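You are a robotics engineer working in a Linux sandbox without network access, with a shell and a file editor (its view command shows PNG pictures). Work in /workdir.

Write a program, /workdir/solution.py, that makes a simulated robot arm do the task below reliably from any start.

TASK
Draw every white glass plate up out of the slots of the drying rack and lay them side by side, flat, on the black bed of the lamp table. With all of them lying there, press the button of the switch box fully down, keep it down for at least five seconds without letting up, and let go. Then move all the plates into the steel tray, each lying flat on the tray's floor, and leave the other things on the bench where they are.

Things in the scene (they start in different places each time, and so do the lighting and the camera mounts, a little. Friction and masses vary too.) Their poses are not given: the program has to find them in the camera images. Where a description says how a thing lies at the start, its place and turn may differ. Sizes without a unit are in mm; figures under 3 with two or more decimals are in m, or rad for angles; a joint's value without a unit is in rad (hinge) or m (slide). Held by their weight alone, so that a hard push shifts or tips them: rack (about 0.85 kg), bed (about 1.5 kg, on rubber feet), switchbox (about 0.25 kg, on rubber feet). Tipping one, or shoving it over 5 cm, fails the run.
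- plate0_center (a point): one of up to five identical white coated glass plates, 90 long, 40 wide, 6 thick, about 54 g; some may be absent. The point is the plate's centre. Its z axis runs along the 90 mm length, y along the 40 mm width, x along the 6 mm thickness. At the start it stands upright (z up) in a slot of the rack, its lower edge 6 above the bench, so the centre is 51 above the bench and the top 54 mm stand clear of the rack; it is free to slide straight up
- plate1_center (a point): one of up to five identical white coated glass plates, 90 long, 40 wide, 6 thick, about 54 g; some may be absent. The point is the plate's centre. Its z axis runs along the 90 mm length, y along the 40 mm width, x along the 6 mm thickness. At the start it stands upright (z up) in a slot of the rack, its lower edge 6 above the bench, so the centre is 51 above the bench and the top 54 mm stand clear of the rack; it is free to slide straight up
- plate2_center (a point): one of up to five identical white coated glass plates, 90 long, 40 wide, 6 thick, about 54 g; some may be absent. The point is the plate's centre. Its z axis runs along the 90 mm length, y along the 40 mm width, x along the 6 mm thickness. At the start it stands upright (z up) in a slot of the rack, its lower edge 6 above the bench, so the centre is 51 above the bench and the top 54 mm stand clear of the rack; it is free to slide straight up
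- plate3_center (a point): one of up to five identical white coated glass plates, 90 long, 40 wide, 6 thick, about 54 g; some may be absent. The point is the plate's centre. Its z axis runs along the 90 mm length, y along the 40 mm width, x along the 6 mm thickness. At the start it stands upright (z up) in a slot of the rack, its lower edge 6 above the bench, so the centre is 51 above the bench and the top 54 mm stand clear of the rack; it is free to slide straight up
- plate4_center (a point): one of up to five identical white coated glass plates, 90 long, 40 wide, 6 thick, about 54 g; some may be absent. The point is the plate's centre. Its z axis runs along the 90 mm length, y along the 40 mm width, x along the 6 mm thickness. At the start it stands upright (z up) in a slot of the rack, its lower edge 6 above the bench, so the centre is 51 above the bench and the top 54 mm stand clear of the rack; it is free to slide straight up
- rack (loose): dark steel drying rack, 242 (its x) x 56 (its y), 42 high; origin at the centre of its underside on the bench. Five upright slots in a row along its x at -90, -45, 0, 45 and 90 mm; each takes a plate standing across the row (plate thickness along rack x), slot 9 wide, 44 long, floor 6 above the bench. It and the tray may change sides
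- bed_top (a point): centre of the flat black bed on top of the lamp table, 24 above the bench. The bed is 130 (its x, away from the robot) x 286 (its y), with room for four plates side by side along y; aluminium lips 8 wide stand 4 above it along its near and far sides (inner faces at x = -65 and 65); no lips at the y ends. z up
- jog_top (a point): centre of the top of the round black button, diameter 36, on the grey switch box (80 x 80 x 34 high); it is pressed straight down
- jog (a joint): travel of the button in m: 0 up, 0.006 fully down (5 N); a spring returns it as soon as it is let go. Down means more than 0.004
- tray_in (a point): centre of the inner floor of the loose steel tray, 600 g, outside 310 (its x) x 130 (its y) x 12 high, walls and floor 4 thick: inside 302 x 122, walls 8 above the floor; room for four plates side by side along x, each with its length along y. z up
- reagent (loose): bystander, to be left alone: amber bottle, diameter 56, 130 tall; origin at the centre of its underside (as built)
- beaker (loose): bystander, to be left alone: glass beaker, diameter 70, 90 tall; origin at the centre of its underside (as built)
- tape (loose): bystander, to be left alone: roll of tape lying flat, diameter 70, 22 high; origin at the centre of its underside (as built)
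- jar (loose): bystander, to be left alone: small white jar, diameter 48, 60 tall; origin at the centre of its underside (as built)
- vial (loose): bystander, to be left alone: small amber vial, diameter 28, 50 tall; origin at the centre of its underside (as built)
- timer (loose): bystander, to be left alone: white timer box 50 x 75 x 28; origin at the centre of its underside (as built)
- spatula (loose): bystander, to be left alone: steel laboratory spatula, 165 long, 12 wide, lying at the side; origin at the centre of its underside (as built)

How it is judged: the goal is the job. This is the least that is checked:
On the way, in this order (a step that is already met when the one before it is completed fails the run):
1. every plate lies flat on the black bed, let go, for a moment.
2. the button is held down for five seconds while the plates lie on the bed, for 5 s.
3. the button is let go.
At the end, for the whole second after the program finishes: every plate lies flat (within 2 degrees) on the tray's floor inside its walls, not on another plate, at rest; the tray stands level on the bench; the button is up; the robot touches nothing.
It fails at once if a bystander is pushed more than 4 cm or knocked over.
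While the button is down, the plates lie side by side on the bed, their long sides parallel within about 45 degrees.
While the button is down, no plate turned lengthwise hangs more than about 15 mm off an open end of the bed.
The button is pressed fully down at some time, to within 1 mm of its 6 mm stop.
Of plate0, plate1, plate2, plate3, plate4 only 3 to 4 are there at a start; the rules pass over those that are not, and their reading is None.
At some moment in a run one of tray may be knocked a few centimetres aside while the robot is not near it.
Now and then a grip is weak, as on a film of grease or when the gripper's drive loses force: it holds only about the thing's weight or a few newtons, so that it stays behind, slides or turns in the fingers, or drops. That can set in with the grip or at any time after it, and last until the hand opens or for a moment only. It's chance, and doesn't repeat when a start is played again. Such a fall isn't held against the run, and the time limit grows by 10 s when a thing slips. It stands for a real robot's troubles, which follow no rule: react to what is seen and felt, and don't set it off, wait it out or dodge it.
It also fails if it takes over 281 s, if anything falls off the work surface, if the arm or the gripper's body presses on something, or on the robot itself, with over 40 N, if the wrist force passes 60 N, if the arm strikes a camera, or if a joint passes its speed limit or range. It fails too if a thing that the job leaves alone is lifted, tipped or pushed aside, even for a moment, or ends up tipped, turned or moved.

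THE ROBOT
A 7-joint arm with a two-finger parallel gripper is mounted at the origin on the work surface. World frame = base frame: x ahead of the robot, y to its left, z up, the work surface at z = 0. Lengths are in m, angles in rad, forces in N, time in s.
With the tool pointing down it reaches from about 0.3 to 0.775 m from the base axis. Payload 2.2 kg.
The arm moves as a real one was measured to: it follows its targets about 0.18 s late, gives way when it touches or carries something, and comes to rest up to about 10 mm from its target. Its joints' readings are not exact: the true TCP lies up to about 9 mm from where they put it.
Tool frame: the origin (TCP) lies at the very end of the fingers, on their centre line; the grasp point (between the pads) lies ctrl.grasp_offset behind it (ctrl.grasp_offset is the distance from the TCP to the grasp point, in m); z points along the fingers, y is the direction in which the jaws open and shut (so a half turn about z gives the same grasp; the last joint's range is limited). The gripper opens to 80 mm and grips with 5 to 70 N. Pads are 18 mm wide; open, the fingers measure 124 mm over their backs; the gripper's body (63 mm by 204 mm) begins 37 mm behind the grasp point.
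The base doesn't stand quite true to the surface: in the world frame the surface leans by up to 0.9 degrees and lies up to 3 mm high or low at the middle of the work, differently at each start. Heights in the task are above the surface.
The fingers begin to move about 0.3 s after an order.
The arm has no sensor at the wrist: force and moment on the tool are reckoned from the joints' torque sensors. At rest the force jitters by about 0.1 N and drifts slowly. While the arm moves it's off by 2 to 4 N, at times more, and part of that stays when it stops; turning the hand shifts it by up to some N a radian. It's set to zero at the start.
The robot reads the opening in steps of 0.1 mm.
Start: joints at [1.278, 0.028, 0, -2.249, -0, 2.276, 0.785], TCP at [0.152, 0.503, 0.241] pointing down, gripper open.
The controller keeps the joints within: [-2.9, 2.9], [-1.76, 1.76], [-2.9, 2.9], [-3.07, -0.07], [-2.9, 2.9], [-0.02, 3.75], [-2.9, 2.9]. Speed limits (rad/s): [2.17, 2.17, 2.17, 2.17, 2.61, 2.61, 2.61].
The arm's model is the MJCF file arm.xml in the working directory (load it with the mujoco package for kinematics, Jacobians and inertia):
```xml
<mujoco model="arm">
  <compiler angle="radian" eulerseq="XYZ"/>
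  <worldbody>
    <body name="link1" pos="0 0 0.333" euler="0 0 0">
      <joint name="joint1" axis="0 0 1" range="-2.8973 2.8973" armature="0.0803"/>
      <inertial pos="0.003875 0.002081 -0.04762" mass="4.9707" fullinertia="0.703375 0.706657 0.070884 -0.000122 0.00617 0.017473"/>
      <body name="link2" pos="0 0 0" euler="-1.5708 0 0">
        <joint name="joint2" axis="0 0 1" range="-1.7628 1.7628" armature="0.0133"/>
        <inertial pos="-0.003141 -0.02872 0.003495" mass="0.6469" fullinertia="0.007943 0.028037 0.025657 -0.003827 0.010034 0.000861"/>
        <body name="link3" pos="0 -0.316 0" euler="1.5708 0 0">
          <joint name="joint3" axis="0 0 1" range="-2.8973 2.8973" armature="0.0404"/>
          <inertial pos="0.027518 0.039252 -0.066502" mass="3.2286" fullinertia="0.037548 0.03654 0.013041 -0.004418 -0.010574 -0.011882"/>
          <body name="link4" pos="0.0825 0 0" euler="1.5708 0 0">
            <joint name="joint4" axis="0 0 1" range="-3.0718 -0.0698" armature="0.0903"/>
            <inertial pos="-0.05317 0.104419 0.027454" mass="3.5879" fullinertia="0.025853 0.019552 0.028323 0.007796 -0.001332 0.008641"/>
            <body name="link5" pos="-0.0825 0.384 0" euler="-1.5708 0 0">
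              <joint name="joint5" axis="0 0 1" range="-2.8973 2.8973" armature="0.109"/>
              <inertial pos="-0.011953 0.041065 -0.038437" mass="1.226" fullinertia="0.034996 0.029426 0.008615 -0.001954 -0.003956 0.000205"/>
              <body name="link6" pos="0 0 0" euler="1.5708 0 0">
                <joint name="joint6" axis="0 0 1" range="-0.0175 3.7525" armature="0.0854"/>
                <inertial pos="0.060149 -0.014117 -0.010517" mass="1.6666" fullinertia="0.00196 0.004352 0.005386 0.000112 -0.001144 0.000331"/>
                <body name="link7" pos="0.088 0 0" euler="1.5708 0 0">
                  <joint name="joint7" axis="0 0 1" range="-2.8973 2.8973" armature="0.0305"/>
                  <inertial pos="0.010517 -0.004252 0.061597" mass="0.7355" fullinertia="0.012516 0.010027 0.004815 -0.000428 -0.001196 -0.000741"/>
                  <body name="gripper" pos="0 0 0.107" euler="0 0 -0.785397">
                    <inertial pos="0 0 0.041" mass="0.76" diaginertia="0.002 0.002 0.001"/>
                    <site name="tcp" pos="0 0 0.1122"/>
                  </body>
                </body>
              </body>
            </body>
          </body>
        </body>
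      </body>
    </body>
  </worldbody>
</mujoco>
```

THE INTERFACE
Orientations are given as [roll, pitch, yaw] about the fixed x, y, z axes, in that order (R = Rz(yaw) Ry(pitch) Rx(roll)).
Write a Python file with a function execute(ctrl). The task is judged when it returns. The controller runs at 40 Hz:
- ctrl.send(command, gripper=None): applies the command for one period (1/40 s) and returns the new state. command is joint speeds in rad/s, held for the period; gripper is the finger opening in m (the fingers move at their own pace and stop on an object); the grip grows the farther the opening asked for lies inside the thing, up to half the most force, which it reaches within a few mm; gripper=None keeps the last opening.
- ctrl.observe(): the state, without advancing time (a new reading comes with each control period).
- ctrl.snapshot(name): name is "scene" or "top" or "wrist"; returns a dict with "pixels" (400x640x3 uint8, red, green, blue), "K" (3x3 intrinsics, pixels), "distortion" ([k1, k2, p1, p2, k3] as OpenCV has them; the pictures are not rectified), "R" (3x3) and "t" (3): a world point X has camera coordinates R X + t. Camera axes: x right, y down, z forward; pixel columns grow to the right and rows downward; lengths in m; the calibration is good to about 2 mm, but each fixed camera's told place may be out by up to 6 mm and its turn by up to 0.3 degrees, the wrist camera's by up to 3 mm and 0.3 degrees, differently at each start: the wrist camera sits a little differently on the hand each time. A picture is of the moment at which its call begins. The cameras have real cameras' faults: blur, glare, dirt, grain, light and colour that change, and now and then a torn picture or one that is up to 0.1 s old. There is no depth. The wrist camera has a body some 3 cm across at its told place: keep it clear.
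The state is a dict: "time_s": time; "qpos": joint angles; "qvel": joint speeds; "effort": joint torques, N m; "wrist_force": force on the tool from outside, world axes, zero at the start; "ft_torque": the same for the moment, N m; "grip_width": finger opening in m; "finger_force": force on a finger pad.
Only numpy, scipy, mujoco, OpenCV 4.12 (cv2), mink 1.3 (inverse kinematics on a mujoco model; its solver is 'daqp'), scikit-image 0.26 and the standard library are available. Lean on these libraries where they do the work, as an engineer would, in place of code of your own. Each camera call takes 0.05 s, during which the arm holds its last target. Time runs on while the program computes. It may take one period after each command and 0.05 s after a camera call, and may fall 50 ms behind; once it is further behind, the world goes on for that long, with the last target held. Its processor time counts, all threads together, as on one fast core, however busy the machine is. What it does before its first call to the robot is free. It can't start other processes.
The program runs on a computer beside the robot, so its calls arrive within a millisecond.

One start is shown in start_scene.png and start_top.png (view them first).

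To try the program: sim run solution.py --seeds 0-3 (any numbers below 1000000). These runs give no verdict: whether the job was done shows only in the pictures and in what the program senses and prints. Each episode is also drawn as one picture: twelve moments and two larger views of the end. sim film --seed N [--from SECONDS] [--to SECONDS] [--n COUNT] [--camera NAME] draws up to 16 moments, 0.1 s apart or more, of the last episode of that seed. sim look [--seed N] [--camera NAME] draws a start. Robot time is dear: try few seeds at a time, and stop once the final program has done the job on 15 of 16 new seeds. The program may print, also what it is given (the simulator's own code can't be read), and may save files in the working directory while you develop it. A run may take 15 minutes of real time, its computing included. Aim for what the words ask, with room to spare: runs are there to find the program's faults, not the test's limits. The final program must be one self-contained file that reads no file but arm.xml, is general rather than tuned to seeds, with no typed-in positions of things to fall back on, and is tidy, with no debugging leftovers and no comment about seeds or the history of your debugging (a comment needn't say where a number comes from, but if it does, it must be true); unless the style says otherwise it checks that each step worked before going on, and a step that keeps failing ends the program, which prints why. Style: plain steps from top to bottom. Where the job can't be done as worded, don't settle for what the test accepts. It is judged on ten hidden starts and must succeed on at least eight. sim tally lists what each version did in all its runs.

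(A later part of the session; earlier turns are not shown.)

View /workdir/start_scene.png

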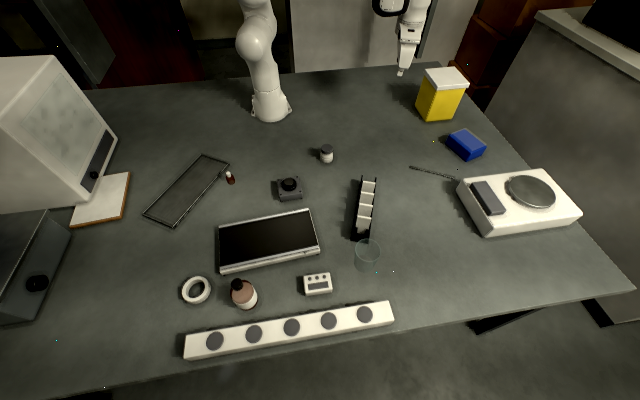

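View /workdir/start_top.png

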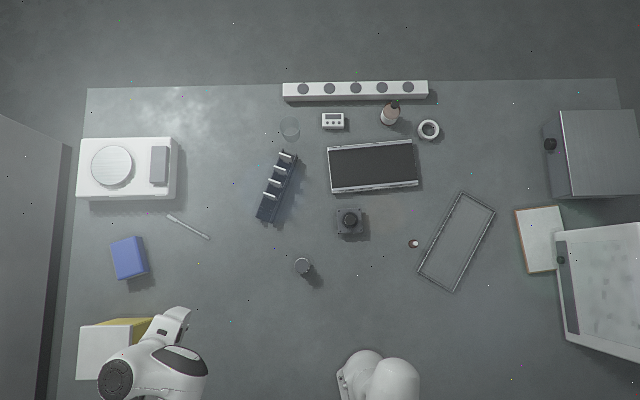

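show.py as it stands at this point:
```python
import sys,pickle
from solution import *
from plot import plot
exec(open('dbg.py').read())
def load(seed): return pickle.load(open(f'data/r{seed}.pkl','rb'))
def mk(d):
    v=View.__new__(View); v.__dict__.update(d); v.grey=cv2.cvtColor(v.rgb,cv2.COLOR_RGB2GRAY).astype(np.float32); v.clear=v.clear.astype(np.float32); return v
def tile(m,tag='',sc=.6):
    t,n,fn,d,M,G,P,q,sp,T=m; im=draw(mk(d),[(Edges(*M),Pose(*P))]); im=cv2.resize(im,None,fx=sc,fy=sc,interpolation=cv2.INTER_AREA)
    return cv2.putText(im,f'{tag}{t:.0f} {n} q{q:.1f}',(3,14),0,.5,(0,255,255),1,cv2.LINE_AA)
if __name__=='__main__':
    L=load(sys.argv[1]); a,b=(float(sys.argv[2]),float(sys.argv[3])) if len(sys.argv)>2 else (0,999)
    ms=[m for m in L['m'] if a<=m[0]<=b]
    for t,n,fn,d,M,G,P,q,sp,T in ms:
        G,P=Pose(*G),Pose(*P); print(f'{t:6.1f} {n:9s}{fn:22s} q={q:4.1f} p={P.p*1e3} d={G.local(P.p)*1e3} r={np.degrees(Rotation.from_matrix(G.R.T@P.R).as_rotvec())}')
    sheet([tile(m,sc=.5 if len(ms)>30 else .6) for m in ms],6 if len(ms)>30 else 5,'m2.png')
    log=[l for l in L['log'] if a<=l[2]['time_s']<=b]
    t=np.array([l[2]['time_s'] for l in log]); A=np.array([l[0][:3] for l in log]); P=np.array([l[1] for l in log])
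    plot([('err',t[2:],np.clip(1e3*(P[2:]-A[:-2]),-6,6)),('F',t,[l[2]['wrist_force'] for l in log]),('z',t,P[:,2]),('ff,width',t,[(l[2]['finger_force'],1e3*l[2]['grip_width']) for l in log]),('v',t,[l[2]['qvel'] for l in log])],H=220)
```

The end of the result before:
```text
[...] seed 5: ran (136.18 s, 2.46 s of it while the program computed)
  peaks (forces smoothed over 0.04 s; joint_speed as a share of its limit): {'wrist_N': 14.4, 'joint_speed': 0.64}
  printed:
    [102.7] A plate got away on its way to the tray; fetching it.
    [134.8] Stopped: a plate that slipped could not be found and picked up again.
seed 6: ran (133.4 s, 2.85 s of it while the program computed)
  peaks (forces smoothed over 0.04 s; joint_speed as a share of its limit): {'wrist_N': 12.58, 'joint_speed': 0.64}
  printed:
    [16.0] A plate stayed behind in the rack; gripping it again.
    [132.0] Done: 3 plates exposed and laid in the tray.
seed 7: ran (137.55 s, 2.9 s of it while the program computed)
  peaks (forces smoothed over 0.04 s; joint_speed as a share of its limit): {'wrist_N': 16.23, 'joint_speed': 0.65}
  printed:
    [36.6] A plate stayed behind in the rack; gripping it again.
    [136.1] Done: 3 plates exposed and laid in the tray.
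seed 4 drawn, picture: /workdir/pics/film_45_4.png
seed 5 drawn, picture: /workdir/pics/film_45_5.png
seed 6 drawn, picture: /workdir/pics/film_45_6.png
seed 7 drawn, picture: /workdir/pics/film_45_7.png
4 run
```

```bash
cd /workdir; python3 show.py 5 85 140; cp m2.png a5.png; python3 show.py 4 85 140
```

View /workdir/m2.png

View /workdir/a5.png

View /workdir/m.png

```text
  85.9 BUTTON   press_button           q= 2.4 p=[536.88  -0.59  58.3 ] d=[-0.74  2.11 -0.8 ] r=[0. 0. 0.]
  99.8 LYING    pick_up                q= 8.2 p=[693.03  10.52  29.46] d=[-2.06 -0.03 -1.43] r=[0.   0.   0.04]
 104.8 LYING    see_stray_plate        q=10.9 p=[696.94   6.    31.14] d=[ 3.94 -0.   16.31] r=[ 0.    0.   -1.46]
 106.1 LYING    see_stray_plate        q=10.4 p=[694.46  10.08  30.97] d=[-2.59  4.01 -0.17] r=[ 0.67 -1.41  0.19]
 107.7 LYING    pick_up                q= 8.3 p=[693.4   10.51  29.84] d=[-1.07  0.41 -1.13] r=[0.   0.   0.12]
 113.0 LYING    see_stray_plate        q=10.9 p=[696.76   5.27  30.69] d=[ 3.76 -0.73 15.86] r=[ 0.    0.   -1.86]
 114.3 LYING    see_stray_plate        q=10.5 p=[694.4    9.34  30.46] d=[-2.49  4.   -0.23] r=[-0.31 -0.5   0.37]
 115.9 LYING    pick_up                q= 8.4 p=[693.54   9.77  30.08] d=[-0.87  0.4  -0.38] r=[0.   0.   0.02]
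 120.7 LYING    see_stray_plate        q=11.0 p=[696.8    4.95  30.9 ] d=[ 3.8   1.95 16.07] r=[ 0.    0.   -1.97]
 122.1 LYING    see_stray_plate        q=10.4 p=[694.32   9.1   30.57] d=[-2.62  4.06 -0.33] r=[ 0.02 -0.92  0.32]
 123.7 LYING    pick_up                q= 8.2 p=[693.4    9.51  29.98] d=[-0.93  0.38 -0.59] r=[0.   0.   0.01]
 128.5 LYING    see_stray_plate        q=10.9 p=[696.66   4.2   31.02] d=[ 3.66  1.2  16.19] r=[ 0.    0.   -2.39]
 129.8 LYING    see_stray_plate        q=10.5 p=[694.23   8.32  30.74] d=[-2.6   4.01 -0.28] r=[-0.65 -1.25  0.31]
 131.4 LYING    pick_up                q= 8.3 p=[693.17   8.76  29.87] d=[-1.07  0.4  -0.87] r=[ 0.    0.   -0.02]
  92.5 LYING    pick_up                q= 9.5 p=[599.48  11.11  33.94] d=[-1.78 -0.29 -1.03] r=[0.   0.   0.03]
  97.8 LYING    see_stray_plate        q=10.9 p=[602.65   6.82  35.15] d=[ 2.65  0.82 15.19] r=[ 0.   0.  -1.5]
  99.1 LYING    see_stray_plate        q=10.4 p=[600.54  10.98  34.71] d=[-2.22  4.1  -0.44] r=[-0.55 -0.24  0.26]
 100.7 LYING    pick_up                q= 9.8 p=[599.35  11.18  33.85] d=[-1.19  0.18 -0.85] r=[ 0.    0.   -0.02]
 106.0 LYING    see_stray_plate        q=11.0 p=[602.63   6.78  35.33] d=[ 2.63  0.78 15.36] r=[ 0.    0.   -1.49]
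 107.3 LYING    see_stray_plate        q=10.3 p=[600.55  11.01  34.84] d=[-2.18  4.18 -0.49] r=[ 1.91 -0.42  0.23]
 109.0 LYING    pick_up                q= 9.9 p=[599.34  11.16  33.85] d=[-1.22  0.13 -0.98] r=[ 0.  0. -0.]
 114.2 LYING    see_stray_plate        q=10.9 p=[602.6    6.76  35.08] d=[ 2.6   0.76 15.12] r=[ 0.    0.   -1.46]
 115.6 LYING    see_stray_plate        q=10.4 p=[600.56  11.    34.7 ] d=[-2.15  4.18 -0.38] r=[ 0.77 -0.54  0.21]
 117.2 LYING    pick_up                q= 9.9 p=[599.37  11.17  33.87] d=[-1.19  0.14 -0.83] r=[ 0.    0.   -0.05]
 122.5 LYING    see_stray_plate        q=11.0 p=[602.6    6.74  34.82] d=[ 2.6   0.74 14.85] r=[ 0.    0.   -1.45]
 123.8 LYING    see_stray_plate        q=10.5 p=[600.56  11.    34.51] d=[-2.15  4.21 -0.31] r=[0.75 0.38 0.08]
 125.4 LYING    pick_up                q= 9.7 p=[599.4   11.15  33.88] d=[-1.16  0.12 -0.63] r=[0.   0.   0.05]
```

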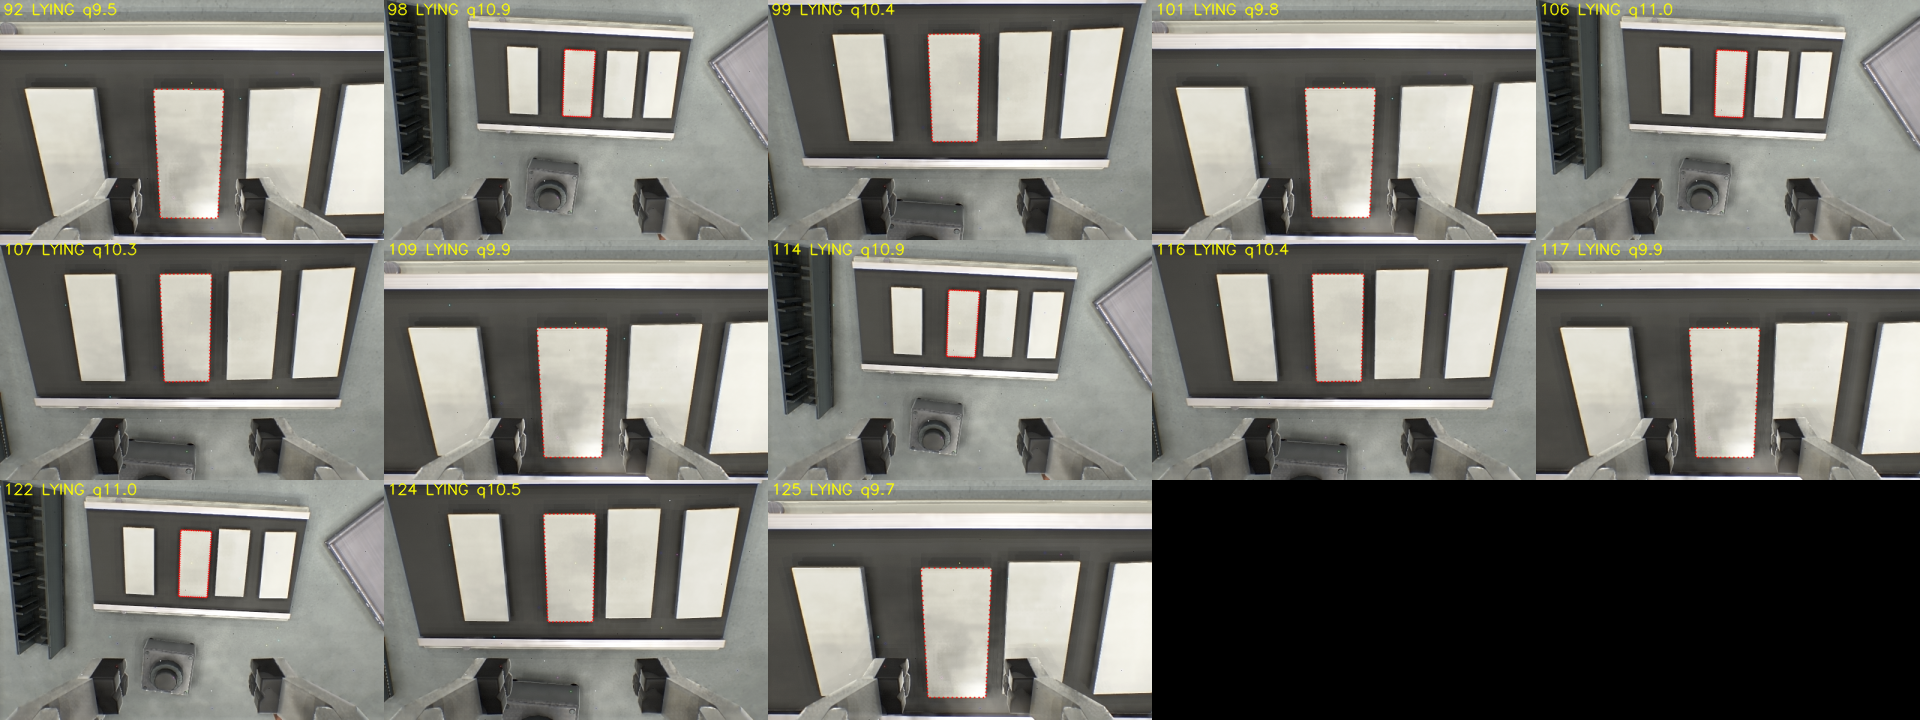

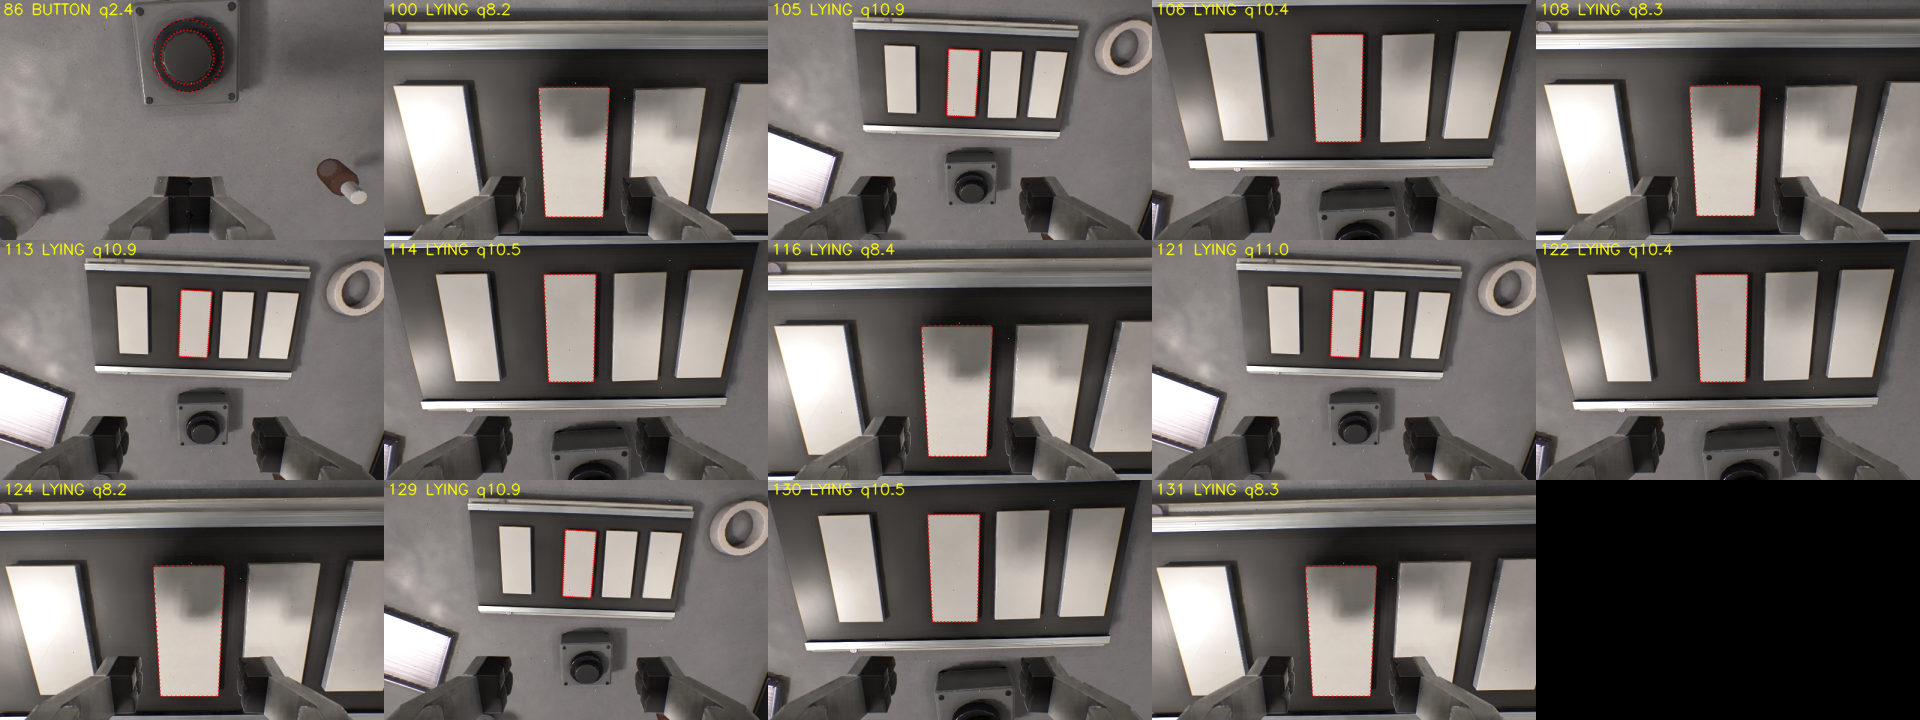

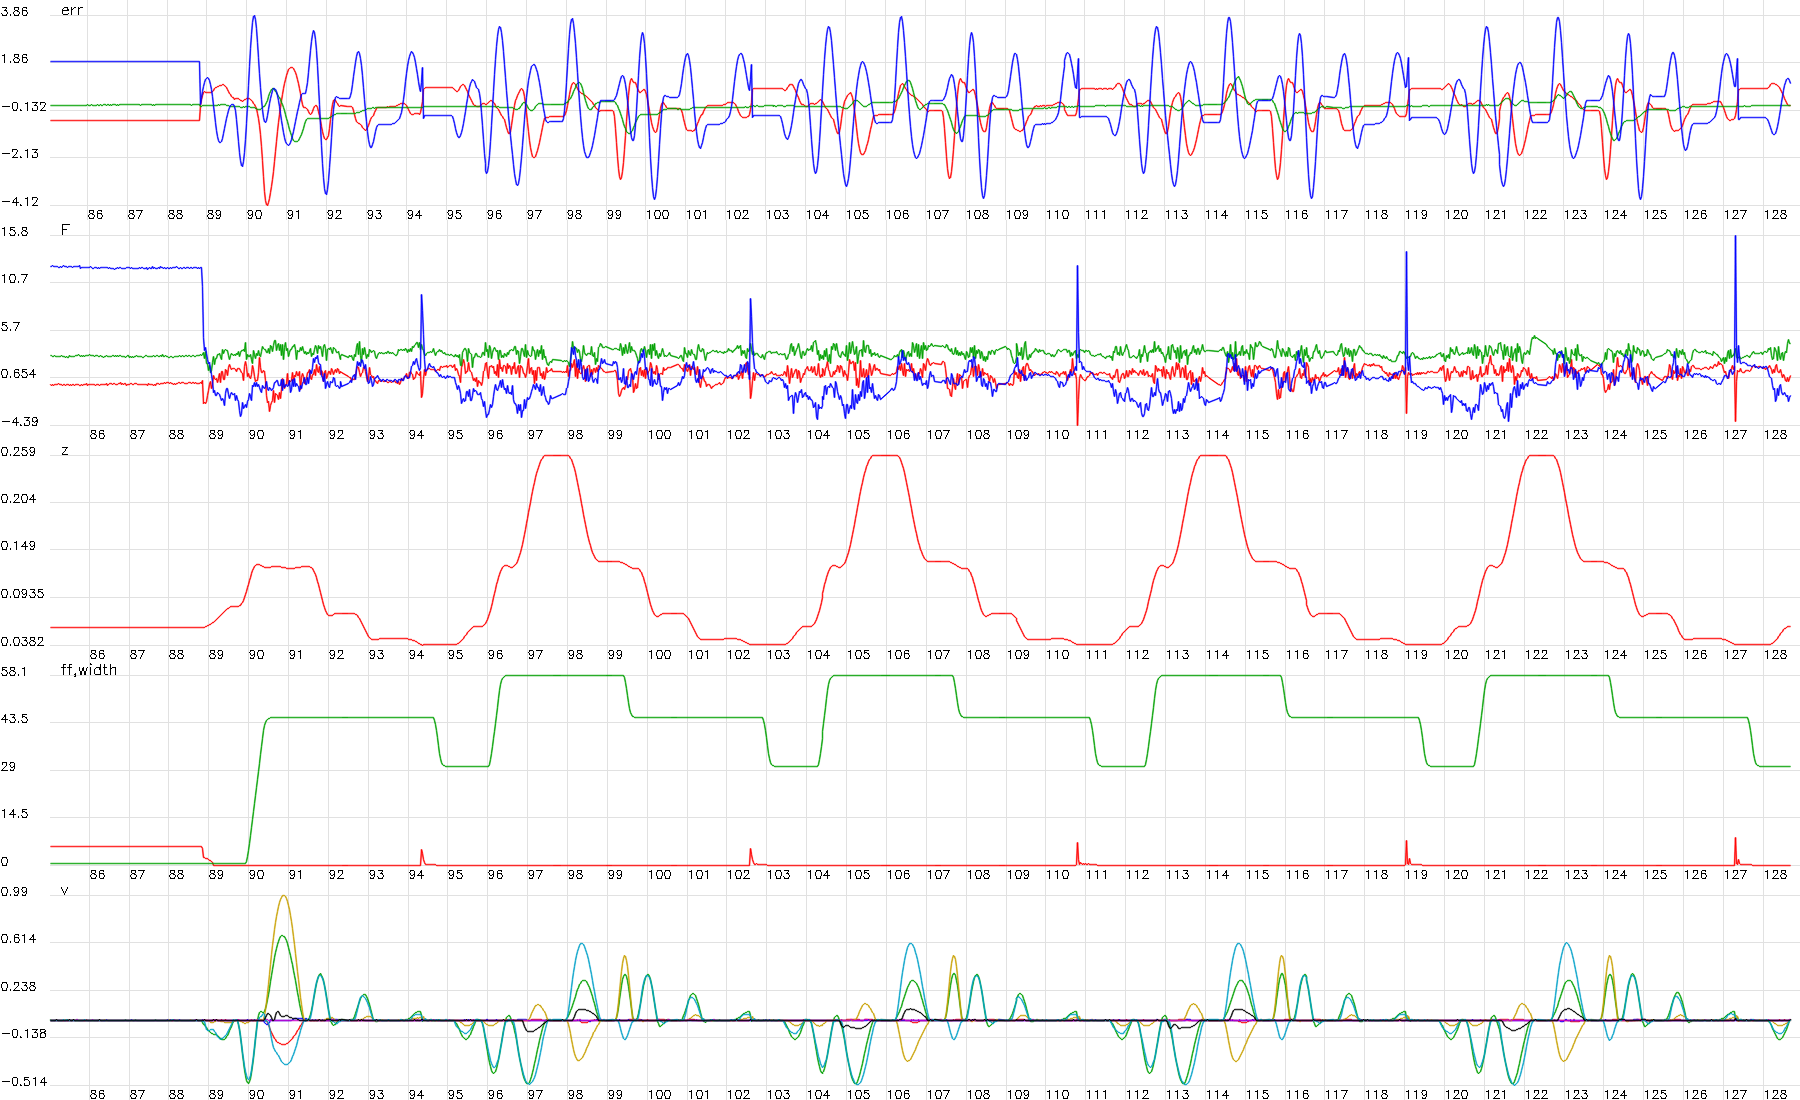

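```bash
cd /workdir; cat > t11.py <<'E'
from show import *
from scipy.optimize import least_squares
mm=mujoco.MjModel.from_xml_path('arm.xml'); dd=mujoco.MjData(mm)
def fk(q):
    dd.qpos[:]=q; mujoco.mj_kinematics(mm,dd); return Pose(dd.site_xpos[0].copy(),dd.site_xmat[0].reshape(3,3).copy())
for seed in (2,4,5,6,7):
    L=load(seed); ts=np.array([l[2]['time_s'] for l in L['log']]); obs=[]; plates=[]; oid=0; prev=None; lay=[]
    for m in L['m']:
        t,n,fn,d,M,G,P,q,sp,T=m; Q=L['log'][np.searchsorted(ts,t)-1][2]['qpos']; P=Pose(*P); T=fk(Q)
        if fn=='measure_tray': break
        if n in('BED','BUTTON'): obs.append((n,Q,T.local(P.p),[1,1,.5 if n=='BED' else .1]))
        if n=='STANDING' and q>3.5:
            if prev!='STANDING' or np.linalg.norm(P.p-last)>.02: oid+=1
            last=P.p; obs.append((f's{oid}',Q,T.local(P.p),[1,1,.5]))
        prev=n
        if fn=='check_on_bed':
            plates.append(P); k=np.searchsorted(ts,t)-1
            while L['log'][k][2]['finger_force']<30: k-=1
            obs.append((f'p{len(plates)-1}',L['log'][k-4][2]['qpos'],np.array([.033,0,-.022]),[0,1,0]))
        if n in('LYING','HANGING'):
            v=mk(d)
            for i,pl in enumerate(plates):
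                px=v.project(pl.apply(block(.09,.04,0,0)))
                if px.min()>5 and px[:,0].max()<635 and px[:,1].max()<(290 if abs(px[:,0].mean()-320)>30 else 390):
                    R,qq=match(v,LYING_EDGES,pl,[.01,.01,.006,0,0,.05])
                    if qq>5: obs.append((f'p{i}',Q,T.local(R.p),[1,1,.5]))
    names=sorted({o[0] for o in obs})
    for J in ([],[4,5],[2,4,5],[1,2,3,4,5]):
        def res(x):
            dq=np.zeros(7); dq[J]=x[:len(J)]; r=[]
            for nme in names:
                O=[o for o in obs if o[0]==nme]; W=np.array([o[3] for o in O],float); X=np.array([fk(o[1]+dq).at(*o[2]) for o in O])
                r.append(((X-(X*W**2).sum(0)/(W**2).sum(0))*W).ravel())
            return np.r_[np.concatenate(r)*1e3,x[:len(J)]*20]
        r=least_squares(res,np.zeros(max(1,len(J)))); print(seed,len(obs),J,np.degrees(r.x),np.sqrt(np.mean(r.fun**2)).round(2),np.abs(r.fun).max().round(1))
E
python3 t11.py
```

```text
2 33 [] [0.] 1.37 6.4
2 33 [4, 5] [ 1.15 -0.93] 0.37 1.3
2 33 [2, 4, 5] [-0.88  1.32 -0.88] 0.35 1.3
2 33 [1, 2, 3, 4, 5] [-0.4   0.05 -1.23  1.26 -0.48] 0.26 0.9
4 61 [] [0.] 1.71 8.2
4 61 [4, 5] [ 1.16 -0.99] 0.74 3.3
4 61 [2, 4, 5] [ 0.75  1.17 -0.99] 0.73 3.4
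4 61 [1, 2, 3, 4, 5] [-0.34  0.74 -0.65  1.18 -0.79] 0.72 3.4
5 61 [] [0.] 1.71 8.2
5 61 [4, 5] [ 1.27 -1.07] 0.36 1.3
5 61 [2, 4, 5] [ 0.21  1.24 -1.07] 0.36 1.4
5 61 [1, 2, 3, 4, 5] [-0.44  0.2  -0.56  1.25 -0.9 ] 0.34 1.3
6 20 [] [0.] 0.82 2.6
6 20 [4, 5] [ 0.88 -1.08] 0.29 0.9
6 20 [2, 4, 5] [-0.86  1.06 -1.05] 0.27 0.8
6 20 [1, 2, 3, 4, 5] [-0.34 -0.38 -0.84  1.08 -0.61] 0.25 0.9
7 20 [] [0.] 0.8 2.5
7 20 [4, 5] [ 0.89 -1.14] 0.31 0.9
7 20 [2, 4, 5] [-0.9   1.06 -1.1 ] 0.3 0.9
7 20 [1, 2, 3, 4, 5] [ 0.14 -0.52 -0.4   1.08 -0.88] 0.28 0.9
```

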